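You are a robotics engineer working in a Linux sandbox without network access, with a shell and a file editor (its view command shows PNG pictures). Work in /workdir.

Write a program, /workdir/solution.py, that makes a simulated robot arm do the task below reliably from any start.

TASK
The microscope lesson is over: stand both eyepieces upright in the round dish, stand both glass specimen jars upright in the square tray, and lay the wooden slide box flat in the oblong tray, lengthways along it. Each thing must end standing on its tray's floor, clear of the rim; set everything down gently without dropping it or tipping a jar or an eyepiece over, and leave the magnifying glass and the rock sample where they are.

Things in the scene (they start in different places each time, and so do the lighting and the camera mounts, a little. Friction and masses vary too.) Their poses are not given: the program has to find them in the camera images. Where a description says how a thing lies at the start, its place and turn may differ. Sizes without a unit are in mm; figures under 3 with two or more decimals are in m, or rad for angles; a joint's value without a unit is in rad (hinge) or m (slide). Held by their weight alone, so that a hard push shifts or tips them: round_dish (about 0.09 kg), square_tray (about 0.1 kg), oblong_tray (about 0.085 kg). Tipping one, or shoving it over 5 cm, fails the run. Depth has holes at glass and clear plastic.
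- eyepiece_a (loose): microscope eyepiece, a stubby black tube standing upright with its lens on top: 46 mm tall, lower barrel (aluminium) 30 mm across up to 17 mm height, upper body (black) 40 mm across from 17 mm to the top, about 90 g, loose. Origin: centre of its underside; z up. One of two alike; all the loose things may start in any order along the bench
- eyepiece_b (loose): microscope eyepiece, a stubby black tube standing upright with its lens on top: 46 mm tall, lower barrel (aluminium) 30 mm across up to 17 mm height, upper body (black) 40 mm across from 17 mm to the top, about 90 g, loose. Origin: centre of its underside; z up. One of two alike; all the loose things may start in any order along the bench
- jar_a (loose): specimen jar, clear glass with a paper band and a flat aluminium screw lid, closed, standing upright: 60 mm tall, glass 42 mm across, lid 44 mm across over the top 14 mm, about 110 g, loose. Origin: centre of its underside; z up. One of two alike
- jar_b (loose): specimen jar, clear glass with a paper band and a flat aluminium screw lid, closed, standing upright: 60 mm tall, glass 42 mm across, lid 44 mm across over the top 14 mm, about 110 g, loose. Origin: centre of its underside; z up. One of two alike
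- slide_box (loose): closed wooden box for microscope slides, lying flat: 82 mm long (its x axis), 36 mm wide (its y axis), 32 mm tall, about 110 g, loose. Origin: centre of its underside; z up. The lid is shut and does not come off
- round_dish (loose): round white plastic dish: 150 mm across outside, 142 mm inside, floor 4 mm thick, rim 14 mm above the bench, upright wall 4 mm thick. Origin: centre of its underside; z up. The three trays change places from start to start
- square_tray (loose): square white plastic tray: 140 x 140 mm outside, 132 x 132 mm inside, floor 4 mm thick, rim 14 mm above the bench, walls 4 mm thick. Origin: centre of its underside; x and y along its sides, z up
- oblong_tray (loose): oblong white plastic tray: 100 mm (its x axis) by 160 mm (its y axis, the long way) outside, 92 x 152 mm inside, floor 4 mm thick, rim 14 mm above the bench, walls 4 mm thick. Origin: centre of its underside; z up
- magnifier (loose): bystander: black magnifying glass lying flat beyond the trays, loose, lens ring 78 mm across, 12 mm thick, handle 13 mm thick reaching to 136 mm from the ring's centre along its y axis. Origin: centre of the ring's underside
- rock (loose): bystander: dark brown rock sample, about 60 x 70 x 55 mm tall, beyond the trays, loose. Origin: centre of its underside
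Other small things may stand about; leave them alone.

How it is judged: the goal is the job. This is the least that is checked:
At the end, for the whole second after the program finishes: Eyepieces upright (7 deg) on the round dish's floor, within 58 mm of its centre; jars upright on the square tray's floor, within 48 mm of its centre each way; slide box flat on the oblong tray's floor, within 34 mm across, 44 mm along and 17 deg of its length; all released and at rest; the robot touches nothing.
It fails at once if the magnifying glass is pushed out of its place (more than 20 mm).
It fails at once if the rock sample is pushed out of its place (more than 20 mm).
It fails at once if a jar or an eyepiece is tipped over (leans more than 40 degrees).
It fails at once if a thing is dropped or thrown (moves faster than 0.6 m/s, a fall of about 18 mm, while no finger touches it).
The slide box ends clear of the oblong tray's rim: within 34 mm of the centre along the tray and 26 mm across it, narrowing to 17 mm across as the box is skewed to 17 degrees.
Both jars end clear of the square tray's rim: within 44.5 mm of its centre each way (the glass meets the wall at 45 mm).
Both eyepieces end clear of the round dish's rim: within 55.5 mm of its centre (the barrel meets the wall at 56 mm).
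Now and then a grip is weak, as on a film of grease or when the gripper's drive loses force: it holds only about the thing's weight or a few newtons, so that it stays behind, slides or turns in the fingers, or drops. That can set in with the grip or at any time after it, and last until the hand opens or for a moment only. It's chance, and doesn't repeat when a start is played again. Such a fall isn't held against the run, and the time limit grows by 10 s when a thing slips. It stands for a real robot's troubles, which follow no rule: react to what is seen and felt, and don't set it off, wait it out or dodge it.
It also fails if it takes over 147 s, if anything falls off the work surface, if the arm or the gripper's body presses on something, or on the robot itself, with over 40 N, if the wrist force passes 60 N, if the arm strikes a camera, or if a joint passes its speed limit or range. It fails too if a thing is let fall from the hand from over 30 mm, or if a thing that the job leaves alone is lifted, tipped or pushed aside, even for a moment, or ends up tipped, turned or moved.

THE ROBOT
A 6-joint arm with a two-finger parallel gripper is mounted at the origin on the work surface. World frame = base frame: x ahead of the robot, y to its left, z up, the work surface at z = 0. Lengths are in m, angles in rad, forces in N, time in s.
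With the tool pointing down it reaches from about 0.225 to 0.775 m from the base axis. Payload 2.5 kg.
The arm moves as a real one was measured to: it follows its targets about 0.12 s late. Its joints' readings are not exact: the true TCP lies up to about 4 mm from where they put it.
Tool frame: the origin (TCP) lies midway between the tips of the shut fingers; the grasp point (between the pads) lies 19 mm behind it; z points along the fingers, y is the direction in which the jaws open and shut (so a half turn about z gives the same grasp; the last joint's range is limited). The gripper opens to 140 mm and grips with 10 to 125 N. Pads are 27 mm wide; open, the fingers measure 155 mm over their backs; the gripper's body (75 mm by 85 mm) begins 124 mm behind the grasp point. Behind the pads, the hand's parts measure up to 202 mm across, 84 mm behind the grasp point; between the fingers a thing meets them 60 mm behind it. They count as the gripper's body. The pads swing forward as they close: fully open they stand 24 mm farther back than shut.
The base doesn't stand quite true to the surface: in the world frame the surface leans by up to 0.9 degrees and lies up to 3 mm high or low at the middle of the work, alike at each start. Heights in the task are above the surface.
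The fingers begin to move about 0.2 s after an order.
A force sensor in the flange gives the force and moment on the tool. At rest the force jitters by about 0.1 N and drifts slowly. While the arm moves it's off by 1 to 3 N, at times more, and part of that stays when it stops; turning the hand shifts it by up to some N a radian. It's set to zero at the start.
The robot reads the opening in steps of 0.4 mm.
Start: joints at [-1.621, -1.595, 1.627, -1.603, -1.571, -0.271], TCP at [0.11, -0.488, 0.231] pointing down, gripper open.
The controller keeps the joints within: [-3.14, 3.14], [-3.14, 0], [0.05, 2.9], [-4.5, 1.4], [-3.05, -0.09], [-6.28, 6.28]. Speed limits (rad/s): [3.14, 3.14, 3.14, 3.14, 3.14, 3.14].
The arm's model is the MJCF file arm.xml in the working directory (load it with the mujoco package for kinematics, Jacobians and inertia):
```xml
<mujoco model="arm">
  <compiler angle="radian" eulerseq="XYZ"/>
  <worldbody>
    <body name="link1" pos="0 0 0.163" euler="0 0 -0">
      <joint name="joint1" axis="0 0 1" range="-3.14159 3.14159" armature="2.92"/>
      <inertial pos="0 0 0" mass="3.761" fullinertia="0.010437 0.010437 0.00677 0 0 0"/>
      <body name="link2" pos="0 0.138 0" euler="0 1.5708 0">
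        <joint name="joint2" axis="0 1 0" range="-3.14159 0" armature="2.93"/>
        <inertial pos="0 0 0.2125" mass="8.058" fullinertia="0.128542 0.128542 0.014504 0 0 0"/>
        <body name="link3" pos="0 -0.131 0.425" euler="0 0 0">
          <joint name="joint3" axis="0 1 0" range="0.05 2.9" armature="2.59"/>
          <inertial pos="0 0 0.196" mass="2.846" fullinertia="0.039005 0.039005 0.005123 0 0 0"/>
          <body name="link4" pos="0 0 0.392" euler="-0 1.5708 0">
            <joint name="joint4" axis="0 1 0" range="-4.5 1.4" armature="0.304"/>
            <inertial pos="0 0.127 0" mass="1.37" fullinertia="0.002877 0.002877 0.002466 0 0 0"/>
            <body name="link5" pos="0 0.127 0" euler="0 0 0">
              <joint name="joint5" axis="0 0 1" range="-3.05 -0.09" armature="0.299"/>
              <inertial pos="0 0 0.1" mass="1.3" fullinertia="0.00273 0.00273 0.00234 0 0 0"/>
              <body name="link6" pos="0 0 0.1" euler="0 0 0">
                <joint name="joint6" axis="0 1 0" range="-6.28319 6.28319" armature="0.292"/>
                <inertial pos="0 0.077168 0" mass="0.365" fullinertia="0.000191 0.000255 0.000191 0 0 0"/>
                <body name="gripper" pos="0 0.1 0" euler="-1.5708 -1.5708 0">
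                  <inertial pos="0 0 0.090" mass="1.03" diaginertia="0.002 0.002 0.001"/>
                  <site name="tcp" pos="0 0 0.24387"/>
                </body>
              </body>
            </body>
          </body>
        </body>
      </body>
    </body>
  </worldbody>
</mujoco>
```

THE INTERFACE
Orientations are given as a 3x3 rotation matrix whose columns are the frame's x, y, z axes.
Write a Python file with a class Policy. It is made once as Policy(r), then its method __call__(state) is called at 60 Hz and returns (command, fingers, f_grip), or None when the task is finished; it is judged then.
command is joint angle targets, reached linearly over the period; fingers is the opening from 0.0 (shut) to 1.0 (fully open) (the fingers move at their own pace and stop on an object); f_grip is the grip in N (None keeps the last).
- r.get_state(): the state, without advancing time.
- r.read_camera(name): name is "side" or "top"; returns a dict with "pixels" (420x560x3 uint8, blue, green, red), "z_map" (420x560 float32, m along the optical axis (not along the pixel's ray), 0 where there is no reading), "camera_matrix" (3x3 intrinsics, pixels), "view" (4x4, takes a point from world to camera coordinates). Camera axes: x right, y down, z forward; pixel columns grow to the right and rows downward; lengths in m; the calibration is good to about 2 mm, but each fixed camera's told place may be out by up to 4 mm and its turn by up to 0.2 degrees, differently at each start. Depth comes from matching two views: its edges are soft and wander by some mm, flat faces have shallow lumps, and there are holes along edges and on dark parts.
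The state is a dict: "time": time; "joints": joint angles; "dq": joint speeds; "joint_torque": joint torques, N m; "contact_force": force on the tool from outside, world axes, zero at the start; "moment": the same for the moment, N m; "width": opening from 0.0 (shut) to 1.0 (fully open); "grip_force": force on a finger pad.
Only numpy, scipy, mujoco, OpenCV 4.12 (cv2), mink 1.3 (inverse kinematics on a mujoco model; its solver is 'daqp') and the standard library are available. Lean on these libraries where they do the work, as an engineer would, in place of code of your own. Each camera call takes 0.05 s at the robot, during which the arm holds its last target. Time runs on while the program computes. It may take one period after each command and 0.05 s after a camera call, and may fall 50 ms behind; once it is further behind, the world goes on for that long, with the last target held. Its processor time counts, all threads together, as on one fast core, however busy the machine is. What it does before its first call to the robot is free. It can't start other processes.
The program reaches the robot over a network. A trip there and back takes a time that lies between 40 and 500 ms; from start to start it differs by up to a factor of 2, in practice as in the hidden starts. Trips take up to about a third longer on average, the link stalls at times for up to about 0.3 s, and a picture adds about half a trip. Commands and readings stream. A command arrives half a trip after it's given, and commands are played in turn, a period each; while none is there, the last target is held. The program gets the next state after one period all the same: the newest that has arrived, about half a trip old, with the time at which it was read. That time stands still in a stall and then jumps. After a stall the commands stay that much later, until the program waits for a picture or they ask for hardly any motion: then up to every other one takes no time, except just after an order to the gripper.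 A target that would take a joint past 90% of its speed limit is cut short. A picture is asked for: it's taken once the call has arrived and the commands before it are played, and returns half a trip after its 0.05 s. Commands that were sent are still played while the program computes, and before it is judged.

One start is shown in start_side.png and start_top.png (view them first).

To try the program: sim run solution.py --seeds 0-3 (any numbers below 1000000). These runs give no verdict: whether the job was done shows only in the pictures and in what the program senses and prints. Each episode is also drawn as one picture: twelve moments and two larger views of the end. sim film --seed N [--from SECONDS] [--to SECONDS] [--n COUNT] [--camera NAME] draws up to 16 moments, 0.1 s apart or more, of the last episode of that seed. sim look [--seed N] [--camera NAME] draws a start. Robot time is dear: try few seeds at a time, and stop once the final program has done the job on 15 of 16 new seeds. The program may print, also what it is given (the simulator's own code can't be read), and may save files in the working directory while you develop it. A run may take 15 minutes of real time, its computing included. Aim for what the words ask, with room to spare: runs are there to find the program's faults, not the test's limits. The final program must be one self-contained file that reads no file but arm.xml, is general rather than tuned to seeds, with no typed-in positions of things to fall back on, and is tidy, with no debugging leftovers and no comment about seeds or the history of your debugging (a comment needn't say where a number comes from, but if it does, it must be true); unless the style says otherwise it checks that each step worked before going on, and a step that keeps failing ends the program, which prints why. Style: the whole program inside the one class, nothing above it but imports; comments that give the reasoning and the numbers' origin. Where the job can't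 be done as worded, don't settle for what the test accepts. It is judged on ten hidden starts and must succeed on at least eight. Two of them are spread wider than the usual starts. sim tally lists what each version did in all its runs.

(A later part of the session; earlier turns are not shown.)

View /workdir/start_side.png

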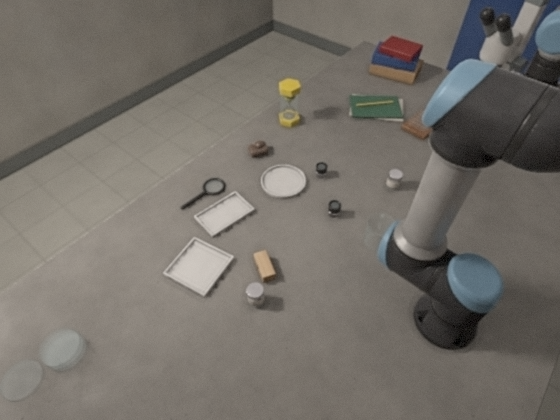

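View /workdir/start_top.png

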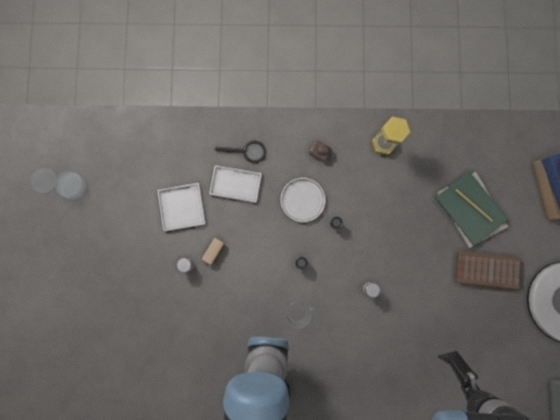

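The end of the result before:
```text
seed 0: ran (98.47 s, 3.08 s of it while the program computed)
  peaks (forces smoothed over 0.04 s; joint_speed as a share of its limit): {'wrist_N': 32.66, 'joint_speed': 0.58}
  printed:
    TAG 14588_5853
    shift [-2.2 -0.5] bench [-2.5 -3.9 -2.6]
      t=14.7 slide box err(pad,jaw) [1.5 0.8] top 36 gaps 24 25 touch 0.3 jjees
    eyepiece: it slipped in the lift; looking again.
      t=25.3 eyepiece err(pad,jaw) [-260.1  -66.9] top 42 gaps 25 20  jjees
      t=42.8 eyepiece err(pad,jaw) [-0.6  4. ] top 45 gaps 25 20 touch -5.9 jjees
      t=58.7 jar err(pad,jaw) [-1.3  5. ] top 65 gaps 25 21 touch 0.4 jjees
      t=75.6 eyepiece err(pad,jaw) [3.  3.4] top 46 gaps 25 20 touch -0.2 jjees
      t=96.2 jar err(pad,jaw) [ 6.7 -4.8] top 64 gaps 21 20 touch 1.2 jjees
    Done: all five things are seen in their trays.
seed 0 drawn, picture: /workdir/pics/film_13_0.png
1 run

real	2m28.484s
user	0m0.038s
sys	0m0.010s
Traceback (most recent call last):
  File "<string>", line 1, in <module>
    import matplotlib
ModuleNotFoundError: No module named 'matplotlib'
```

```bash
cd /workdir; cat > dev/l.py <<'E'
import pickle,sys,numpy as np
L=pickle.load(open('logs/%s.log'%sys.argv[1],'rb'))
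if len(sys.argv)==2:
    last=None
    for r in L:
        if r[1]!=last: print('%.2f'%r[0],r[1],end=' | '); last=r[1]
else:
  a,b,k=float(sys.argv[2]),float(sys.argv[3]),int(sys.argv[4])
  for r in [r for r in L if a<=r[0]<=b][::k]:
    x=np.array(r[2:]);print('%.2f %-22s zc %.1f zm %.1f exy %.1f F %5.1f %5.1f %5.1f w %.1f g %.1f o %.0f M %.3f %.3f'%(r[0],r[1][-22:],x[2]*1e3,x[5]*1e3,np.linalg.norm(x[:2]-x[3:5])*1e3,*x[6:14]))
E
python dev/l.py 14588_5853; echo; python dev/l.py 14588_5853 5 13 5;  python dev/l.py 14588_5853 19.5 23.5 4; python dev/l.py 14588_5853 30 41 6
```

View /workdir/pics/film_13_0.png

```text
0.00 move/pick/travel | 3.31 move/pick/rise_to | 4.27 move/pick/settle/wait | 4.50 move/pick/rise_to | 5.44 move/pick/settle/wait | 5.60 move/pick/wait | 6.10 move/carry/rise_to | 6.90 move/carry | 8.18 move/carry/rise_to | 8.56 move/set_down/set_down/settle/wait | 8.72 move/set_down/set_down | 10.95 move/open_to/wait | 11.45 move/rise_to | 12.77 move/travel | 14.42 move/settle/wait | 14.68 move/pick/travel | 17.96 move/pick/rise_to | 18.88 move/pick/settle/wait | 19.14 move/pick/rise_to | 20.14 move/pick/settle/wait | 20.31 move/pick/wait | 20.81 move/carry/rise_to | 21.51 move/open_to/wait | 21.99 move/rise_to | 23.09 move/travel | 25.07 move/settle/wait | 25.29 move/pick/travel | 28.58 move/pick/rise_to | 29.50 move/pick/settle/wait | 29.92 move/pick/rise_to | 30.93 move/pick/settle/wait | 31.27 move/pick/wait | 31.78 move/carry/rise_to | 32.68 move/carry | 34.98 move/carry/rise_to | 35.37 move/set_down/set_down/settle/wait | 35.53 move/set_down/set_down | 38.73 move/open_to/wait | 39.17 move/rise_to | 40.50 move/travel | 42.60 move/settle/wait | 42.82 move/pick/travel | 44.79 move/pick/rise_to | 45.64 move/pick/settle/wait | 45.92 move/pick/rise_to | 47.06 move/pick/settle/wait | 47.21 move/pick/wait | 47.73 move/carry/rise_to | 48.69 move/carry | 51.84 move/carry/rise_to | 52.23 move/set_down/set_down/settle/wait | 52.46 move/set_down/set_down | 55.49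 move/open_to/wait | 55.94 move/rise_to | 57.19 move/travel | 58.44 move/settle/wait | 58.70 move/pick/travel | 61.26 move/pick/rise_to | 62.17 move/pick/settle/wait | 62.48 move/pick/rise_to | 63.49 move/pick/settle/wait | 63.64 move/pick/wait | 64.16 move/carry/rise_to | 65.07 move/carry | 68.14 move/carry/rise_to | 68.53 move/set_down/set_down/settle/wait | 68.72 move/set_down/set_down | 71.53 move/open_to/wait | 71.96 move/rise_to | 73.26 move/travel | 75.28 move/settle/wait | 75.64 move/pick/travel | 78.88 move/pick/rise_to | 79.88 move/pick/settle/wait | 80.33 move/pick/rise_to | 81.47 move/pick/settle/wait | 81.62 move/pick/wait | 82.13 move/carry/rise_to | 83.42 move/carry | 87.92 move/carry/rise_to | 88.57 move/set_down/set_down/settle/wait | 88.73 move/set_down/set_down | 91.70 move/open_to/wait | 92.13 move/rise_to | 93.46 move/travel | 95.95 move/settle/wait | 96.19  | 
5.00 move/pick/rise_to      zc 27.7 zm 43.0 exy 0.1 F  -1.8  -0.1   0.3 w 72.2 g 0.0 o 72 M 0.019 0.088
5.08 move/pick/rise_to      zc 20.8 zm 36.5 exy 0.1 F  -1.9   0.1  -0.2 w 72.2 g 0.0 o 72 M 0.024 0.061
5.17 move/pick/rise_to      zc 15.2 zm 29.4 exy 0.1 F  -2.5  -1.0  -0.4 w 72.2 g 0.0 o 72 M 0.004 0.072
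5.25 move/pick/rise_to      zc 11.3 zm 22.6 exy 0.0 F  -2.0  -0.9  -0.0 w 72.2 g 0.0 o 72 M -0.003 0.066
5.33 move/pick/rise_to      zc 9.4 zm 16.7 exy 0.1 F  -1.9   0.2  -0.7 w 72.2 g 0.0 o 72 M 0.021 0.074
5.42 move/pick/rise_to      zc 8.9 zm 12.6 exy 0.0 F  -2.0   0.4  -0.7 w 72.2 g 0.0 o 72 M 0.017 0.054
5.50 move/pick/settle/wait  zc 8.9 zm 10.1 exy 0.1 F  -2.2  -0.1  -0.6 w 72.2 g 0.0 o 72 M 0.014 0.066
5.58 move/pick/settle/wait  zc 8.9 zm 9.3 exy 0.1 F  -1.8   0.2  -0.4 w 72.2 g 0.0 o 72 M 0.010 0.059
5.66 move/pick/wait         zc 8.9 zm 9.0 exy 0.0 F  -1.6   0.2  -0.1 w 72.2 g 0.0 o 22 M 0.013 0.062
5.75 move/pick/wait         zc 8.9 zm 8.9 exy 0.0 F  -1.8   0.1  -0.2 w 72.2 g 0.0 o 22 M 0.008 0.062
5.83 move/pick/wait         zc 8.9 zm 8.9 exy 0.0 F  -1.9   0.1  -0.2 w 72.2 g 0.0 o 22 M 0.018 0.054
5.92 move/pick/wait         zc 8.9 zm 8.9 exy 0.0 F  -1.6   0.2  -0.2 w 60.2 g 0.0 o 22 M 0.025 0.057
5.99 move/pick/wait         zc 8.9 zm 8.9 exy 0.0 F  -1.8   0.4  -0.4 w 41.5 g 0.0 o 22 M 0.017 0.064
6.08 move/pick/wait         zc 8.9 zm 9.1 exy 0.2 F  -1.8   0.4   1.9 w 35.2 g 20.2 o 22 M 0.047 0.091
6.17 move/carry/rise_to     zc 9.3 zm 9.1 exy 0.2 F  -2.1   0.4   2.2 w 35.2 g 20.2 o 22 M 0.037 0.093
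6.25 move/carry/rise_to     zc 11.5 zm 9.1 exy 0.2 F  -1.6   0.3   1.1 w 35.2 g 20.1 o 22 M 0.034 -0.052
6.33 move/carry/rise_to     zc 16.0 zm 9.4 exy 0.1 F  -2.0   0.2  -1.3 w 35.2 g 20.0 o 22 M 0.022 0.067
6.42 move/carry/rise_to     zc 22.5 zm 11.2 exy 0.2 F  -2.3   0.3  -1.8 w 35.2 g 20.0 o 22 M 0.024 0.070
6.50 move/carry/rise_to     zc 30.0 zm 15.2 exy 0.2 F  -2.4   0.2  -1.7 w 35.2 g 20.0 o 22 M 0.014 0.072
6.58 move/carry/rise_to     zc 37.2 zm 21.1 exy 0.2 F  -2.2   0.1  -1.4 w 35.2 g 20.0 o 22 M 0.029 0.075
6.67 move/carry/rise_to     zc 43.0 zm 28.2 exy 0.1 F  -1.3   0.2  -1.4 w 35.2 g 20.0 o 22 M 0.030 0.068
6.75 move/carry/rise_to     zc 46.6 zm 35.3 exy 0.0 F  -1.8   0.2  -0.7 w 35.2 g 20.0 o 22 M 0.021 0.067
6.83 move/carry/rise_to     zc 47.8 zm 41.3 exy 0.1 F  -1.9   0.1  -0.7 w 35.2 g 20.0 o 22 M 0.024 0.070
6.92 move/carry             zc 47.9 zm 45.3 exy 0.1 F  -2.4   0.3  -0.3 w 35.2 g 20.0 o 22 M 0.023 0.066
7.00 move/carry             zc 47.9 zm 47.2 exy 0.7 F  -2.1   0.5  -0.9 w 35.2 g 20.0 o 22 M 0.010 0.087
7.08 move/carry             zc 47.9 zm 47.7 exy 3.4 F  -1.9   0.1  -1.4 w 35.2 g 20.0 o 22 M 0.020 0.095
7.17 move/carry             zc 47.9 zm 47.9 exy 8.0 F  -2.3   0.5  -0.6 w 35.2 g 20.0 o 22 M 0.018 0.122
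7.25 move/carry             zc 47.9 zm 47.8 exy 13.8 F  -2.5   0.2  -1.9 w 35.2 g 20.0 o 22 M -0.002 0.142
7.33 move/carry             zc 47.9 zm 47.9 exy 19.7 F  -2.4  -0.1  -1.3 w 35.2 g 20.0 o 22 M -0.012 0.170
7.42 move/carry             zc 47.8 zm 47.9 exy 24.9 F  -3.1   0.2  -0.9 w 35.2 g 20.0 o 22 M -0.012 0.147
7.50 move/carry             zc 47.8 zm 47.9 exy 28.8 F  -2.0   0.4  -0.6 w 35.2 g 20.0 o 22 M 0.018 0.126
7.58 move/carry             zc 47.7 zm 47.9 exy 32.1 F  -1.2   0.5  -1.8 w 35.2 g 20.0 o 22 M 0.014 0.085
7.67 move/carry             zc 47.7 zm 47.9 exy 30.9 F  -1.7   0.5  -1.9 w 35.2 g 20.0 o 22 M 0.029 0.042
7.75 move/carry             zc 47.7 zm 47.8 exy 29.0 F  -1.3   0.3  -0.7 w 35.2 g 20.0 o 22 M 0.014 0.009
7.83 move/carry             zc 47.6 zm 47.7 exy 25.2 F  -0.1   0.7  -0.6 w 35.2 g 20.0 o 22 M 0.031 -0.027
7.91 move/carry             zc 47.6 zm 47.7 exy 21.2 F   0.1   1.2  -0.4 w 35.2 g 20.0 o 22 M 0.023 -0.063
8.00 move/carry             zc 47.6 zm 47.6 exy 14.1 F  -0.0   0.0  -0.9 w 35.2 g 20.0 o 22 M 0.020 -0.083
8.08 move/carry             zc 47.6 zm 47.5 exy 8.4 F   1.0   0.5  -0.9 w 35.2 g 20.0 o 22 M 0.031 -0.095
8.17 move/carry             zc 47.6 zm 47.5 exy 3.7 F   0.2  -0.1  -0.8 w 35.2 g 20.0 o 22 M 0.011 -0.088
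8.25 move/carry/rise_to     zc 47.2 zm 47.4 exy 1.3 F   0.5  -0.5  -0.6 w 35.2 g 20.0 o 22 M 0.002 -0.065
8.33 move/carry/rise_to     zc 45.3 zm 47.4 exy 0.4 F   0.4  -0.7  -0.6 w 35.2 g 20.0 o 22 M 0.001 -0.030
8.42 move/carry/rise_to     zc 43.0 zm 47.0 exy 0.1 F   0.1  -0.1  -0.4 w 35.2 g 20.0 o 22 M 0.005 -0.010
8.50 move/carry/rise_to     zc 41.7 zm 45.5 exy 0.0 F   0.7   0.1  -0.7 w 35.2 g 20.0 o 22 M 0.018 -0.021
8.58 n/set_down/settle/wait zc 41.6 zm 43.5 exy 0.1 F   0.5   0.2  -1.3 w 35.2 g 20.0 o 22 M 0.018 -0.021
8.67 n/set_down/settle/wait zc 41.6 zm 42.1 exy 0.1 F   0.3  -0.4  -1.3 w 35.2 g 20.0 o 22 M 0.015 -0.019
8.75 move/set_down/set_down zc 41.4 zm 41.6 exy 0.1 F   0.4  -0.1  -1.1 w 35.2 g 20.0 o 22 M 0.014 -0.021
8.83 move/set_down/set_down zc 40.6 zm 41.5 exy 0.1 F   0.4  -0.1  -0.8 w 35.2 g 20.0 o 22 M 0.002 -0.023
8.92 move/set_down/set_down zc 39.3 zm 41.3 exy 0.1 F   0.3  -0.1  -0.7 w 35.2 g 20.0 o 22 M 0.004 -0.029
9.00 move/set_down/set_down zc 38.1 zm 40.6 exy 0.0 F   0.3  -0.3  -0.6 w 35.2 g 20.0 o 22 M 0.008 -0.019
9.08 move/set_down/set_down zc 36.8 zm 39.5 exy 0.0 F  -0.1  -0.4  -0.7 w 35.2 g 20.0 o 22 M -0.004 -0.006
9.17 move/set_down/set_down zc 35.6 zm 38.3 exy 0.1 F   0.5  -0.2  -0.8 w 35.2 g 20.0 o 22 M 0.005 -0.014
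9.25 move/set_down/set_down zc 34.3 zm 37.1 exy 0.1 F   0.4  -0.1  -0.5 w 35.2 g 20.0 o 22 M 0.002 -0.020
9.33 move/set_down/set_down zc 33.1 zm 35.8 exy 0.1 F   0.7   0.1  -0.7 w 35.2 g 20.0 o 22 M 0.015 -0.019
9.42 move/set_down/set_down zc 31.8 zm 34.5 exy 0.1 F   0.6  -0.1  -0.8 w 35.2 g 20.0 o 22 M 0.005 -0.013
9.45 move/set_down/set_down zc 30.6 zm 34.0 exy 0.1 F   0.5  -0.0  -0.8 w 35.2 g 20.0 o 22 M 0.009 -0.009
9.58 move/set_down/set_down zc 29.3 zm 32.2 exy 0.1 F   0.5  -0.2  -1.0 w 35.2 g 20.0 o 22 M 0.006 -0.011
9.66 move/set_down/set_down zc 28.1 zm 31.6 exy 0.1 F   0.6  -0.6  -0.6 w 35.2 g 20.0 o 22 M 0.006 -0.016
9.75 move/set_down/set_down zc 26.8 zm 30.5 exy 0.1 F   0.3  -0.6  -0.8 w 35.2 g 20.0 o 22 M -0.002 -0.016
9.83 move/set_down/set_down zc 25.6 zm 29.3 exy 0.1 F   0.6  -0.3  -0.5 w 35.2 g 20.0 o 22 M 0.002 -0.031
9.91 move/set_down/set_down zc 24.3 zm 28.2 exy 0.1 F   0.4  -0.2  -0.6 w 35.2 g 20.0 o 22 M -0.003 -0.025
10.00 move/set_down/set_down zc 23.1 zm 26.8 exy 0.1 F   0.5  -0.3  -0.8 w 35.2 g 20.0 o 22 M -0.010 -0.005
10.08 move/set_down/set_down zc 21.8 zm 25.6 exy 0.1 F   0.6   0.3  -0.8 w 35.2 g 20.0 o 22 M 0.018 -0.021
10.17 move/set_down/set_down zc 20.6 zm 24.3 exy 0.1 F   0.4   0.3  -0.7 w 35.2 g 20.0 o 22 M 0.011 -0.036
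10.25 move/set_down/set_down zc 19.3 zm 23.0 exy 0.1 F   0.2  -0.1  -0.5 w 35.2 g 20.0 o 22 M 0.001 -0.015
10.33 move/set_down/set_down zc 18.1 zm 21.8 exy 0.1 F   0.8  -0.1  -0.9 w 35.2 g 20.0 o 22 M 0.009 -0.017
10.42 move/set_down/set_down zc 16.8 zm 20.6 exy 0.1 F   0.4  -0.0  -0.4 w 35.2 g 20.0 o 22 M 0.007 -0.010
10.50 move/set_down/set_down zc 15.6 zm 19.3 exy 0.1 F   0.7   0.2  -0.5 w 35.2 g 20.0 o 22 M 0.017 -0.011
10.58 move/set_down/set_down zc 14.3 zm 18.1 exy 0.1 F   0.5  -0.1  -0.7 w 35.2 g 20.0 o 22 M 0.017 -0.002
10.67 move/set_down/set_down zc 13.1 zm 16.8 exy 0.1 F   1.0  -0.2  -0.3 w 35.2 g 20.0 o 22 M 0.005 -0.040
10.75 move/set_down/set_down zc 11.8 zm 15.6 exy 0.1 F   0.2  -0.1  -0.5 w 35.2 g 20.0 o 22 M 0.012 -0.026
10.83 move/set_down/set_down zc 10.6 zm 14.3 exy 0.1 F   0.4  -0.2  -0.6 w 35.2 g 20.0 o 22 M 0.003 -0.028
10.92 move/set_down/set_down zc 9.3 zm 13.0 exy 0.1 F   0.8  -0.0  -0.8 w 35.2 g 20.0 o 22 M 0.012 -0.019
11.00 move/open_to/wait      zc 12.8 zm 12.7 exy 0.4 F  -5.7   0.4  20.9 w 35.2 g 21.7 o 56 M 0.131 2.365
11.08 move/open_to/wait      zc 12.8 zm 12.5 exy 0.9 F -10.5   0.2  35.3 w 35.2 g 22.8 o 56 M 0.226 4.093
11.17 move/open_to/wait      zc 12.8 zm 12.9 exy 0.7 F   1.4   0.1   3.0 w 35.2 g 20.2 o 56 M 0.069 -0.409
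11.25 move/open_to/wait      zc 12.8 zm 13.0 exy 0.3 F   0.9  -0.1   0.7 w 35.2 g 20.1 o 56 M 0.013 -0.188
11.33 move/open_to/wait      zc 12.8 zm 12.9 exy 0.1 F   0.1  -0.1  -0.3 w 47.1 g 0.0 o 56 M 0.019 0.002
11.42 move/open_to/wait      zc 12.8 zm 12.9 exy 0.0 F   0.2  -0.4  -0.2 w 56.1 g 0.0 o 56 M 0.012 -0.007
11.50 move/rise_to           zc 13.1 zm 12.8 exy 0.0 F   0.2   0.1  -0.4 w 56.1 g 0.0 o 56 M 0.005 -0.005
11.58 move/rise_to           zc 15.4 zm 12.8 exy 0.0 F   0.4  -0.2  -0.4 w 56.1 g 0.0 o 56 M 0.007 -0.009
11.67 move/rise_to           zc 21.3 zm 12.9 exy 0.0 F   0.1  -0.3  -0.3 w 56.1 g 0.0 o 56 M -0.002 -0.005
11.75 move/rise_to           zc 31.9 zm 13.4 exy 0.1 F   0.6  -0.6  -0.6 w 56.1 g 0.0 o 56 M 0.010 -0.011
11.83 move/rise_to           zc 46.9 zm 16.0 exy 0.2 F   0.3  -0.3  -1.3 w 56.1 g 0.0 o 56 M 0.009 -0.011
11.92 move/rise_to           zc 66.0 zm 22.0 exy 0.2 F   1.4  -0.1  -0.8 w 56.1 g 0.0 o 56 M 0.017 -0.026
12.00 move/rise_to           zc 88.1 zm 32.4 exy 0.2 F   0.8  -0.7  -1.8 w 56.1 g 0.0 o 56 M 0.001 -0.020
12.07 move/rise_to           zc 111.8 zm 45.6 exy 0.2 F   0.9   0.4  -1.3 w 56.1 g 0.0 o 56 M 0.013 -0.013
12.17 move/rise_to           zc 135.7 zm 66.0 exy 0.0 F   0.4  -0.3  -1.9 w 56.1 g 0.0 o 56 M -0.000 -0.006
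12.25 move/rise_to           zc 158.2 zm 87.6 exy 0.2 F   0.5   1.1  -0.7 w 56.1 g 0.0 o 56 M 0.024 -0.015
12.33 move/rise_to           zc 178.0 zm 111.0 exy 0.3 F   0.9   0.4   0.5 w 56.1 g 0.0 o 56 M 0.001 -0.015
12.42 move/rise_to           zc 193.9 zm 134.5 exy 0.4 F  -0.6   1.1  -0.2 w 56.1 g 0.0 o 56 M 0.016 -0.008
12.50 move/rise_to           zc 205.4 zm 156.8 exy 0.5 F   0.5   0.9   0.1 w 56.1 g 0.0 o 56 M 0.009 -0.027
12.58 move/rise_to           zc 212.2 zm 176.4 exy 0.5 F   0.8   0.5   0.2 w 56.1 g 0.0 o 56 M 0.014 -0.031
12.67 move/rise_to           zc 215.1 zm 192.3 exy 0.4 F  -0.2  -0.5   0.2 w 56.1 g 0.0 o 56 M 0.003 -0.017
12.75 move/rise_to           zc 215.6 zm 203.9 exy 0.3 F  -0.2  -0.2   1.3 w 56.1 g 0.0 o 56 M 0.019 -0.009
12.83 move/travel            zc 215.6 zm 211.0 exy 1.1 F   0.3  -0.1   0.9 w 56.1 g 0.0 o 56 M 0.000 -0.011
12.92 move/travel            zc 215.7 zm 214.4 exy 8.2 F   0.4  -0.4   0.0 w 56.1 g 0.0 o 56 M -0.003 -0.011
13.00 move/travel            zc 216.0 zm 215.3 exy 24.8 F   0.8   0.3  -0.1 w 56.1 g 0.0 o 56 M 0.105 -0.027
19.50 move/pick/rise_to      zc 47.8 zm 58.9 exy 0.1 F  -7.4  -6.1   0.5 w 75.9 g 0.0 o 76 M -0.193 0.258
19.57 move/pick/rise_to      zc 42.2 zm 55.9 exy 0.1 F  -7.1  -6.4   0.6 w 75.9 g 0.0 o 76 M -0.196 0.243
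19.64 move/pick/rise_to      zc 36.2 zm 51.4 exy 0.1 F  -7.6  -5.5   0.6 w 75.9 g 0.0 o 76 M -0.194 0.257
19.71 move/pick/rise_to      zc 30.3 zm 46.4 exy 0.1 F  -7.7  -6.4   0.5 w 75.9 g 0.0 o 76 M -0.202 0.253
19.77 move/pick/rise_to      zc 25.0 zm 40.8 exy 0.1 F  -7.5  -6.3   0.2 w 75.9 g 0.0 o 76 M -0.206 0.259
19.84 move/pick/rise_to      zc 20.5 zm 35.0 exy 0.1 F  -7.9  -6.4  -0.5 w 75.9 g 0.0 o 76 M -0.209 0.256
19.91 move/pick/rise_to      zc 17.1 zm 29.4 exy 0.0 F  -7.5  -6.6   0.1 w 75.9 g 0.0 o 76 M -0.189 0.250
19.98 move/pick/rise_to      zc 15.0 zm 24.3 exy 0.0 F  -7.5  -6.8  -0.1 w 75.9 g 0.0 o 76 M -0.197 0.252
20.04 move/pick/rise_to      zc 13.9 zm 20.1 exy 0.1 F  -7.8  -6.2  -0.0 w 75.9 g 0.0 o 76 M -0.194 0.264
20.11 move/pick/rise_to      zc 13.7 zm 17.1 exy 0.1 F  -7.0  -6.7  -0.1 w 75.9 g 0.0 o 76 M -0.195 0.259
20.18 move/pick/settle/wait  zc 13.7 zm 15.2 exy 0.1 F  -7.1  -6.4   0.2 w 75.9 g 0.0 o 76 M -0.200 0.246
20.24 move/pick/settle/wait  zc 13.7 zm 14.2 exy 0.1 F  -7.6  -6.3  -0.0 w 75.9 g 0.0 o 76 M -0.212 0.253
20.31 move/pick/wait         zc 13.7 zm 13.8 exy 0.1 F  -7.6  -6.0  -0.1 w 75.9 g 0.0 o 26 M -0.217 0.257
20.38 move/pick/wait         zc 13.7 zm 13.7 exy 0.0 F  -7.5  -6.5   0.0 w 75.9 g 0.0 o 26 M -0.217 0.257
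20.44 move/pick/wait         zc 13.7 zm 13.7 exy 0.0 F  -7.2  -6.2   0.0 w 75.9 g 0.0 o 26 M -0.214 0.275
20.51 move/pick/wait         zc 13.7 zm 13.7 exy 0.0 F  -7.3  -6.3  -0.1 w 75.9 g 0.0 o 26 M -0.204 0.250
20.57 move/pick/wait         zc 13.7 zm 13.7 exy 0.0 F  -7.1  -6.5  -0.0 w 75.2 g 0.0 o 26 M -0.212 0.253
20.64 move/pick/wait         zc 13.7 zm 13.7 exy 0.0 F  -7.3  -6.8  -0.1 w 59.8 g 0.0 o 26 M -0.200 0.247
20.70 move/pick/wait         zc 13.7 zm 13.7 exy 0.0 F  -5.4 -11.7   1.9 w 45.3 g 1.3 o 26 M -1.594 -0.286
20.77 move/pick/wait         zc 13.7 zm 13.8 exy 0.2 F  -7.7  -6.2   2.6 w 38.9 g 19.9 o 26 M -0.180 0.267
20.84 move/carry/rise_to     zc 13.8 zm 13.8 exy 0.2 F  -7.4  -6.3   2.9 w 38.9 g 19.9 o 26 M -0.191 0.283
20.91 move/carry/rise_to     zc 14.5 zm 13.8 exy 0.2 F  -7.2  -6.3   1.8 w 38.9 g 19.8 o 26 M -0.236 0.154
20.98 move/carry/rise_to     zc 16.6 zm 13.9 exy 0.2 F  -7.0  -6.5  -0.2 w 39.3 g 15.3 o 26 M -0.228 0.180
21.03 move/carry/rise_to     zc 20.2 zm 14.0 exy 0.1 F  -7.4  -6.2  -0.5 w 39.6 g 3.1 o 26 M -0.204 0.233
< truncated lines 123-130 >
...g 0.0 o 60 M -0.199 0.240
21.64 move/open_to/wait      zc 58.0 zm 55.2 exy 0.2 F  -7.4  -5.7   0.2 w 26.2 g 0.0 o 60 M -0.201 0.229
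21.70 move/open_to/wait      zc 58.0 zm 57.0 exy 0.2 F  -7.7  -6.3  -0.0 w 26.2 g 0.0 o 60 M -0.203 0.249
21.77 move/open_to/wait      zc 58.0 zm 57.8 exy 0.1 F  -7.3  -6.0  -0.3 w 26.9 g 0.0 o 60 M -0.198 0.247
21.84 move/open_to/wait      zc 58.0 zm 57.9 exy 0.1 F  -7.1  -5.9  -0.1 w 42.3 g 0.0 o 60 M -0.196 0.254
21.91 move/open_to/wait      zc 58.0 zm 58.0 exy 0.0 F  -7.3  -6.0  -0.1 w 58.0 g 0.0 o 60 M -0.203 0.260
21.97 move/open_to/wait      zc 58.0 zm 58.0 exy 0.0 F  -7.2  -6.1  -0.1 w 59.8 g 0.0 o 60 M -0.193 0.242
22.04 move/rise_to           zc 58.3 zm 58.0 exy 0.0 F  -7.3  -6.0  -0.3 w 59.8 g 0.0 o 60 M -0.192 0.263
22.10 move/rise_to           zc 60.3 zm 58.0 exy 0.0 F  -7.4  -5.9  -0.0 w 59.8 g 0.0 o 60 M -0.194 0.243
22.18 move/rise_to           zc 65.1 zm 58.1 exy 0.1 F  -7.6  -6.1  -0.4 w 59.8 g 0.0 o 60 M -0.193 0.250
22.24 move/rise_to           zc 73.1 zm 59.1 exy 0.1 F  -7.7  -5.9  -0.7 w 59.8 g 0.0 o 60 M -0.183 0.268
22.31 move/rise_to           zc 84.4 zm 62.1 exy 0.2 F  -7.2  -6.0  -1.1 w 59.8 g 0.0 o 60 M -0.195 0.253
22.38 move/rise_to           zc 98.5 zm 67.7 exy 0.3 F  -7.3  -5.3  -1.1 w 59.8 g 0.0 o 60 M -0.196 0.265
22.44 move/rise_to           zc 114.8 zm 76.4 exy 0.2 F  -7.7  -5.8  -1.4 w 59.8 g 0.0 o 60 M -0.207 0.249
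22.51 move/rise_to           zc 132.4 zm 88.1 exy 0.1 F  -7.7  -5.9  -0.6 w 59.8 g 0.0 o 60 M -0.205 0.258
22.57 move/rise_to           zc 150.2 zm 102.5 exy 0.0 F  -8.3  -5.8  -0.2 w 59.8 g 0.0 o 60 M -0.203 0.248
22.64 move/rise_to           zc 167.3 zm 118.8 exy 0.2 F  -8.6  -6.7  -0.4 w 59.8 g 0.0 o 60 M -0.206 0.259
22.70 move/rise_to           zc 182.6 zm 133.9 exy 0.3 F  -7.4  -5.8   0.1 w 59.8 g 0.0 o 60 M -0.201 0.242
22.77 move/rise_to           zc 195.3 zm 153.5 exy 0.4 F  -7.6  -6.8  -0.3 w 59.8 g 0.0 o 60 M -0.204 0.252
22.83 move/rise_to           zc 205.0 zm 167.9 exy 0.5 F  -6.7  -5.6  -0.1 w 59.8 g 0.0 o 60 M -0.210 0.267
22.91 move/rise_to           zc 211.4 zm 184.4 exy 0.5 F  -7.9  -6.0   1.5 w 59.8 g 0.0 o 60 M -0.214 0.260
22.98 move/rise_to           zc 214.6 zm 196.3 exy 0.4 F  -8.4  -6.1   0.3 w 59.8 g 0.0 o 60 M -0.202 0.256
23.04 move/rise_to           zc 215.6 zm 205.2 exy 0.4 F  -7.8  -6.6   0.9 w 59.8 g 0.0 o 60 M -0.215 0.261
23.11 move/travel            zc 215.7 zm 211.0 exy 0.3 F  -7.8  -6.1   0.7 w 59.8 g 0.0 o 60 M -0.215 0.249
23.17 move/travel            zc 215.7 zm 213.7 exy 0.9 F  -7.7  -5.8   0.1 w 59.8 g 0.0 o 60 M -0.201 0.250
23.24 move/travel            zc 215.8 zm 215.2 exy 4.1 F  -7.9  -6.1   0.1 w 59.8 g 0.0 o 60 M -0.181 0.267
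23.31 move/travel            zc 215.9 zm 215.5 exy 10.4 F  -8.0  -5.3  -0.3 w 59.8 g 0.0 o 60 M -0.144 0.286
23.38 move/travel            zc 216.1 zm 215.7 exy 19.7 F  -7.9  -5.1  -0.2 w 59.8 g 0.0 o 60 M -0.094 0.319
23.44 move/travel            zc 216.4 zm 215.8 exy 31.4 F  -8.4  -4.4  -0.1 w 59.8 g 0.0 o 60 M -0.041 0.342
30.00 move/pick/rise_to      zc 62.6 zm 63.0 exy 0.0 F  -7.6  -6.0   0.1 w 75.9 g 0.0 o 76 M -0.187 0.270
30.10 move/pick/rise_to      zc 60.2 zm 62.9 exy 0.0 F  -7.6  -6.1   0.5 w 75.9 g 0.0 o 76 M -0.199 0.265
30.15 move/pick/rise_to      zc 55.2 zm 62.7 exy 0.0 F  -7.8  -6.2   0.6 w 75.9 g 0.0 o 76 M -0.180 0.264
30.15 move/pick/rise_to      zc 47.9 zm 62.7 exy 0.0 F  -7.8  -6.2   0.6 w 75.9 g 0.0 o 76 M -0.180 0.264
30.40 move/pick/rise_to      zc 39.1 zm 59.7 exy 0.0 F  -7.2  -6.2   0.3 w 75.9 g 0.0 o 76 M -0.208 0.260
30.50 move/pick/rise_to      zc 30.2 zm 57.8 exy 0.2 F  -7.1  -6.1   0.6 w 75.9 g 0.0 o 76 M -0.187 0.237
30.60 move/pick/rise_to      zc 22.5 zm 52.1 exy 0.1 F  -7.2  -6.5   0.7 w 75.9 g 0.0 o 76 M -0.186 0.250
30.70 move/pick/rise_to      zc 17.0 zm 44.3 exy 0.1 F  -7.7  -5.9   0.4 w 75.9 g 0.0 o 76 M -0.208 0.252
30.80 move/pick/rise_to      zc 14.3 zm 35.6 exy 0.1 F  -7.6  -6.1  -0.0 w 75.9 g 0.0 o 76 M -0.202 0.256
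30.90 move/pick/rise_to      zc 13.7 zm 27.2 exy 0.0 F  -7.5  -6.4   0.1 w 75.9 g 0.0 o 76 M -0.196 0.262
31.00 move/pick/settle/wait  zc 13.7 zm 20.5 exy 0.1 F  -7.5  -6.3   0.1 w 75.9 g 0.0 o 76 M -0.209 0.232
31.10 move/pick/settle/wait  zc 13.7 zm 16.2 exy 0.0 F  -7.6  -6.3   0.4 w 75.9 g 0.0 o 76 M -0.205 0.263
31.20 move/pick/settle/wait  zc 13.7 zm 14.2 exy 0.1 F  -7.2  -6.1   0.0 w 75.9 g 0.0 o 76 M -0.205 0.238
31.30 move/pick/wait         zc 13.7 zm 13.8 exy 0.0 F  -7.3  -6.2   0.2 w 75.9 g 0.0 o 26 M -0.195 0.244
31.40 move/pick/wait         zc 13.7 zm 13.7 exy 0.0 F  -7.2  -6.3   0.1 w 75.9 g 0.0 o 26 M -0.200 0.255
31.50 move/pick/wait         zc 13.7 zm 13.7 exy 0.0 F  -7.0  -6.2   0.0 w 75.9 g 0.0 o 26 M -0.212 0.236
31.60 move/pick/wait         zc 13.7 zm 13.7 exy 0.0 F  -7.1  -6.4  -0.2 w 62.1 g 0.0 o 26 M -0.212 0.244
31.70 move/pick/wait         zc 13.7 zm 13.7 exy 0.1 F  -9.4  -5.0   8.6 w 38.9 g 19.3 o 26 M -0.084 1.063
31.80 move/carry/rise_to     zc 13.7 zm 13.9 exy 0.2 F  -7.3  -6.2   3.0 w 38.9 g 19.9 o 26 M -0.099 0.290
31.90 move/carry/rise_to     zc 14.9 zm 13.8 exy 0.2 F  -7.4  -5.9   2.4 w 38.9 g 19.9 o 26 M -0.114 0.289
32.00 move/carry/rise_to     zc 19.1 zm 13.9 exy 0.0 F  -7.2  -6.1  -1.2 w 38.9 g 19.7 o 26 M -0.208 0.253
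32.10 move/carry/rise_to     zc 26.5 zm 15.5 exy 0.2 F  -7.3  -6.2  -1.5 w 38.9 g 19.7 o 26 M -0.205 0.239
32.20 move/carry/rise_to     zc 36.0 zm 19.9 exy 0.2 F  -7.5  -6.2  -1.6 w 38.9 g 19.7 o 26 M -0.196 0.249
32.30 move/carry/rise_to     zc 45.8 zm 27.3 exy 0.2 F  -6.8  -6.3  -1.7 w 38.9 g 19.7 o 26 M -0.204 0.250
32.40 move/carry/rise_to     zc 54.1 zm 36.6 exy 0.1 F  -7.4  -5.7  -1.2 w 38.9 g 19.7 o 26 M -0.190 0.248
32.50 move/carry/rise_to     zc 59.4 zm 46.0 exy 0.0 F  -7.4  -5.4  -0.5 w 38.9 g 19.7 o 26 M -0.204 0.257
32.60 move/carry/rise_to     zc 61.5 zm 53.9 exy 0.1 F  -7.6  -6.9  -0.2 w 38.9 g 19.7 o 26 M -0.227 0.253
32.70 move/carry             zc 61.7 zm 58.9 exy 0.1 F  -7.1  -6.0  -0.3 w 38.9 g 19.7 o 26 M -0.195 0.256
32.80 move/carry             zc 61.7 zm 61.1 exy 0.4 F  -7.6  -6.3  -0.7 w 38.9 g 19.7 o 26 M -0.210 0.263
32.90 move/carry             zc 61.7 zm 61.5 exy 2.3 F  -8.0  -6.1  -0.6 w 38.9 g 19.7 o 26 M -0.204 0.290
33.00 move/carry             zc 61.6 zm 61.6 exy 5.7 F  -8.0  -6.4  -0.4 w 38.9 g 19.7 o 26 M -0.204 0.290
33.10 move/carry             zc 61.6 zm 61.6 exy 10.3 F  -7.9  -6.1  -0.3 w 38.9 g 19.7 o 26 M -0.241 0.295
33.20 move/carry             zc 61.6 zm 61.6 exy 15.6 F  -7.5  -6.6  -0.8 w 38.9 g 19.7 o 26 M -0.237 0.313
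33.30 move/carry             zc 61.5 zm 61.6 exy 21.2 F  -7.4  -6.2  -0.8 w 38.9 g 19.7 o 26 M -0.245 0.291
33.40 move/carry             zc 61.4 zm 61.6 exy 26.7 F  -8.1  -6.4  -0.8 w 38.9 g 19.7 o 26 M -0.255 0.305
33.50 move/carry             zc 61.4 zm 61.6 exy 31.7 F  -7.9  -5.8  -0.7 w 38.9 g 19.7 o 26 M -0.226 0.303
33.60 move/carry             zc 61.3 zm 61.5 exy 35.9 F  -6.9  -7.0  -1.0 w 38.9 g 19.7 o 26 M -0.247 0.292
33.70 move/carry             zc 61.2 zm 61.5 exy 39.2 F  -7.4  -6.1  -0.4 w 38.9 g 19.7 o 26 M -0.219 0.285
33.80 move/carry             zc 61.1 zm 61.4 exy 41.3 F  -6.5  -7.2  -0.2 w 38.9 g 19.7 o 26 M -0.219 0.278
33.90 move/carry             zc 61.0 zm 61.3 exy 42.3 F  -6.9  -7.1  -0.3 w 38.9 g 19.7 o 26 M -0.234 0.269
34.00 move/carry             zc 60.9 zm 61.2 exy 41.9 F  -7.1  -7.0   0.3 w 38.9 g 19.7 o 26 M -0.216 0.262
34.10 move/carry             zc 60.8 zm 61.1 exy 40.3 F  -7.5  -6.6  -0.2 w 38.9 g 19.7 o 26 M -0.190 0.251
34.20 move/carry             zc 60.7 zm 61.0 exy 37.6 F  -7.3  -6.7  -1.6 w 38.9 g 19.7 o 26 M -0.191 0.237
34.30 move/carry             zc 60.7 zm 60.8 exy 33.8 F  -7.7  -6.2  -1.4 w 38.9 g 19.7 o 26 M -0.173 0.212
34.40 move/carry             zc 60.6 zm 60.7 exy 29.1 F  -7.5  -6.5  -1.2 w 38.9 g 19.7 o 26 M -0.174 0.221
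34.50 move/carry             zc 60.6 zm 60.6 exy 23.9 F  -7.0  -6.0  -0.4 w 38.9 g 19.7 o 26 M -0.174 0.215
34.60 move/carry             zc 60.5 zm 60.5 exy 18.3 F  -7.4  -6.6  -0.7 w 38.9 g 19.7 o 26 M -0.151 0.199
34.70 move/carry             zc 60.5 zm 60.4 exy 12.8 F  -7.4  -6.3  -0.8 w 38.9 g 19.7 o 26 M -0.162 0.225
34.80 move/carry             zc 60.5 zm 60.4 exy 7.8 F  -7.4  -5.8  -1.1 w 38.9 g 19.7 o 26 M -0.173 0.207
34.90 move/carry             zc 60.5 zm 60.4 exy 3.8 F  -7.9  -6.0  -0.9 w 38.9 g 19.7 o 26 M -0.181 0.219
35.00 move/carry/rise_to     zc 60.5 zm 60.3 exy 1.3 F  -7.4  -6.2  -1.4 w 38.9 g 19.7 o 26 M -0.173 0.224
35.09 move/carry/rise_to     zc 59.1 zm 60.3 exy 0.4 F  -7.1  -6.4  -1.1 w 38.9 g 19.7 o 26 M -0.200 0.245
35.20 move/carry/rise_to     zc 56.3 zm 60.1 exy 0.1 F  -7.7  -6.1  -0.8 w 38.9 g 19.7 o 26 M -0.193 0.257
35.30 move/carry/rise_to     zc 54.6 zm 58.6 exy 0.0 F  -8.1  -6.4  -0.3 w 38.9 g 19.7 o 26 M -0.199 0.261
35.40 n/set_down/settle/wait zc 54.5 zm 56.2 exy 0.1 F  -7.5  -6.5  -1.2 w 38.9 g 19.7 o 26 M -0.211 0.252
35.50 n/set_down/settle/wait zc 54.5 zm 54.7 exy 0.1 F  -7.5  -6.6  -0.7 w 38.9 g 19.7 o 26 M -0.213 0.254
35.60 move/set_down/set_down zc 54.1 zm 54.4 exy 0.1 F  -7.6  -6.6  -0.6 w 38.9 g 19.7 o 26 M -0.213 0.259
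35.70 move/set_down/set_down zc 52.7 zm 54.3 exy 0.1 F  -7.7  -6.7  -0.6 w 38.9 g 19.7 o 26 M -0.214 0.261
35.80 move/set_down/set_down zc 51.2 zm 53.8 exy 0.0 F  -7.6  -6.6  -0.7 w 38.9 g 19.7 o 26 M -0.212 0.261
35.90 move/set_down/set_down zc 49.7 zm 52.5 exy 0.0 F  -7.8  -6.6  -0.2 w 38.9 g 19.7 o 26 M -0.205 0.255
36.00 move/set_down/set_down zc 48.2 zm 51.0 exy 0.1 F  -7.5  -6.4   0.0 w 38.9 g 19.7 o 26 M -0.191 0.256
36.10 move/set_down/set_down zc 46.7 zm 49.6 exy 0.1 F  -7.4  -6.4  -0.2 w 38.9 g 19.7 o 26 M -0.195 0.257
36.20 move/set_down/set_down zc 45.2 zm 48.1 exy 0.1 F  -7.4  -6.5  -0.4 w 38.9 g 19.7 o 26 M -0.198 0.245
36.30 move/set_down/set_down zc 43.7 zm 46.6 exy 0.1 F  -7.3  -6.1  -0.8 w 38.9 g 19.7 o 26 M -0.200 0.246
36.40 move/set_down/set_down zc 42.2 zm 45.1 exy 0.1 F  -7.4  -6.0  -1.0 w 38.9 g 19.7 o 26 M -0.208 0.265
36.50 move/set_down/set_down zc 40.7 zm 43.6 exy 0.1 F  -7.4  -6.1  -0.7 w 38.9 g 19.7 o 26 M -0.192 0.261
36.60 move/set_down/set_down zc 39.2 zm 42.1 exy 0.1 F  -7.3  -5.9  -0.7 w 38.9 g 19.7 o 26 M -0.189 0.252
36.70 move/set_down/set_down zc 37.7 zm 40.6 exy 0.1 F  -7.7  -6.2  -0.4 w 38.9 g 19.7 o 26 M -0.198 0.259
36.80 move/set_down/set_down zc 36.2 zm 39.1 exy 0.1 F  -7.5  -6.2  -0.5 w 38.9 g 19.7 o 26 M -0.203 0.253
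36.90 move/set_down/set_down zc 34.7 zm 37.5 exy 0.1 F  -7.2  -6.2  -0.5 w 38.9 g 19.7 o 26 M -0.193 0.247
37.00 move/set_down/set_down zc 33.2 zm 36.1 exy 0.1 F  -7.0  -6.2  -0.5 w 38.9 g 19.7 o 26 M -0.202 0.249
37.10 move/set_down/set_down zc 31.7 zm 34.6 exy 0.1 F  -7.1  -6.6  -0.4 w 38.9 g 19.7 o 26 M -0.203 0.253
37.20 move/set_down/set_down zc 30.2 zm 33.1 exy 0.1 F  -7.3  -7.0  -0.6 w 39.3 g 12.5 o 26 M -0.217 0.249
37.30 move/set_down/set_down zc 28.7 zm 31.6 exy 0.1 F  -7.3  -6.7  -0.7 w 39.3 g 12.1 o 26 M -0.212 0.264
37.39 move/set_down/set_down zc 27.2 zm 30.2 exy 0.1 F  -7.4  -6.9  -0.7 w 39.3 g 12.1 o 26 M -0.215 0.262
37.50 move/set_down/set_down zc 25.7 zm 28.6 exy 0.1 F  -7.0  -6.9  -0.6 w 39.3 g 12.1 o 26 M -0.202 0.256
37.60 move/set_down/set_down zc 24.2 zm 27.1 exy 0.1 F  -7.6  -6.4  -1.1 w 39.3 g 12.1 o 26 M -0.202 0.263
37.70 move/set_down/set_down zc 22.7 zm 25.6 exy 0.1 F  -7.6  -6.7  -0.7 w 39.3 g 12.1 o 26 M -0.196 0.270
37.80 move/set_down/set_down zc 21.2 zm 24.1 exy 0.1 F  -7.7  -6.2  -0.6 w 39.3 g 12.1 o 26 M -0.206 0.261
37.90 move/set_down/set_down zc 19.7 zm 22.5 exy 0.1 F  -7.8  -6.5   0.0 w 39.3 g 12.1 o 26 M -0.201 0.252
37.99 move/set_down/set_down zc 18.2 zm 21.2 exy 0.1 F  -7.3  -6.1  -0.9 w 39.3 g 12.1 o 26 M -0.190 0.240
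38.10 move/set_down/set_down zc 16.7 zm 19.6 exy 0.1 F  -7.4  -6.4  -0.1 w 39.3 g 12.1 o 26 M -0.193 0.261
38.20 move/set_down/set_down zc 15.2 zm 18.1 exy 0.1 F  -7.2  -6.7  -0.2 w 39.3 g 12.1 o 26 M -0.212 0.244
38.30 move/set_down/set_down zc 13.7 zm 16.6 exy 0.0 F  -7.2  -6.2   1.2 w 39.3 g 12.2 o 26 M -0.212 0.315
38.40 move/set_down/set_down zc 12.2 zm 15.3 exy 0.1 F  -7.4  -6.5   1.9 w 39.3 g 12.1 o 26 M -0.187 0.273
38.50 move/set_down/set_down zc 10.7 zm 13.8 exy 0.1 F  -7.3  -6.2   1.6 w 39.3 g 12.1 o 26 M -0.168 0.252
38.60 move/set_down/set_down zc 9.2 zm 12.3 exy 0.1 F  -7.7  -6.0   1.2 w 39.3 g 12.1 o 26 M -0.178 0.275
38.70 move/set_down/set_down zc 7.7 zm 10.8 exy 0.1 F  -7.2  -6.1   1.2 w 39.3 g 12.1 o 26 M -0.163 0.274
38.80 move/open_to/wait      zc 10.6 zm 10.4 exy 0.6 F -12.1  -8.2  19.4 w 38.9 g 21.0 o 60 M -0.927 1.880
38.90 move/open_to/wait      zc 10.6 zm 10.7 exy 0.5 F  -6.5  -6.0   2.4 w 38.9 g 19.7 o 60 M -0.118 0.026
39.00 move/open_to/wait      zc 10.6 zm 10.7 exy 0.2 F  -7.1  -6.0   1.1 w 38.9 g 19.6 o 60 M -0.133 0.103
39.10 move/open_to/wait      zc 10.6 zm 10.6 exy 0.0 F  -7.5  -5.9   0.4 w 59.1 g 0.0 o 60 M -0.190 0.259
39.20 move/rise_to           zc 10.7 zm 10.6 exy 0.0 F  -7.5  -5.9  -0.1 w 59.8 g 0.0 o 60 M -0.194 0.263
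39.30 move/rise_to           zc 13.0 zm 10.6 exy 0.0 F  -7.5  -5.7   0.1 w 59.8 g 0.0 o 60 M -0.191 0.258
39.40 move/rise_to           zc 20.5 zm 11.0 exy 0.1 F  -7.4  -6.2  -0.0 w 59.8 g 0.0 o 60 M -0.192 0.235
39.50 move/rise_to           zc 34.5 zm 14.0 exy 0.2 F  -8.0  -6.0  -0.8 w 59.8 g 0.0 o 60 M -0.194 0.249
39.60 move/rise_to           zc 54.6 zm 22.0 exy 0.3 F  -7.5  -5.9  -0.8 w 59.8 g 0.0 o 60 M -0.196 0.262
39.70 move/rise_to           zc 79.8 zm 36.3 exy 0.2 F  -6.3  -6.3  -1.0 w 59.8 g 0.0 o 60 M -0.192 0.240
39.80 move/rise_to           zc 107.8 zm 56.6 exy 0.1 F  -8.6  -6.7  -1.8 w 59.8 g 0.0 o 60 M -0.198 0.254
39.90 move/rise_to           zc 136.2 zm 81.6 exy 0.1 F  -6.7  -6.3  -0.1 w 59.8 g 0.0 o 60 M -0.215 0.259
40.00 move/rise_to           zc 162.5 zm 109.3 exy 0.3 F  -7.4  -5.5  -0.7 w 59.8 g 0.0 o 60 M -0.206 0.258
40.10 move/rise_to           zc 184.5 zm 137.3 exy 0.4 F  -8.2  -6.6   0.1 w 59.8 g 0.0 o 60 M -0.197 0.249
40.20 move/rise_to           zc 200.6 zm 163.2 exy 0.4 F  -7.2  -6.4   0.9 w 59.8 g 0.0 o 60 M -0.206 0.262
40.30 move/rise_to           zc 210.2 zm 184.6 exy 0.4 F  -8.1  -5.0   0.3 w 59.8 g 0.0 o 60 M -0.185 0.272
40.40 move/rise_to           zc 214.0 zm 200.3 exy 0.4 F  -7.8  -6.1   1.0 w 59.8 g 0.0 o 60 M -0.199 0.267
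40.50 move/travel            zc 214.5 zm 209.6 exy 0.3 F  -7.1  -6.5   0.6 w 59.8 g 0.0 o 60 M -0.195 0.256
40.59 move/travel            zc 214.5 zm 213.3 exy 2.1 F  -7.2  -6.0   0.1 w 59.8 g 0.0 o 60 M -0.201 0.253
40.70 move/travel            zc 214.6 zm 214.3 exy 12.4 F  -7.4  -5.9   0.0 w 59.8 g 0.0 o 60 M -0.135 0.289
40.80 move/travel            zc 214.9 zm 214.5 exy 33.0 F  -8.1  -5.0  -0.1 w 59.8 g 0.0 o 60 M -0.018 0.330
40.90 move/travel            zc 215.4 zm 214.6 exy 61.0 F  -7.9  -4.3   0.2 w 59.8 g 0.0 o 60 M 0.042 0.348
41.00 move/travel            zc 216.1 zm 215.0 exy 92.6 F  -8.6  -3.9  -0.2 w 59.8 g 0.0 o 60 M 0.117 0.333
```

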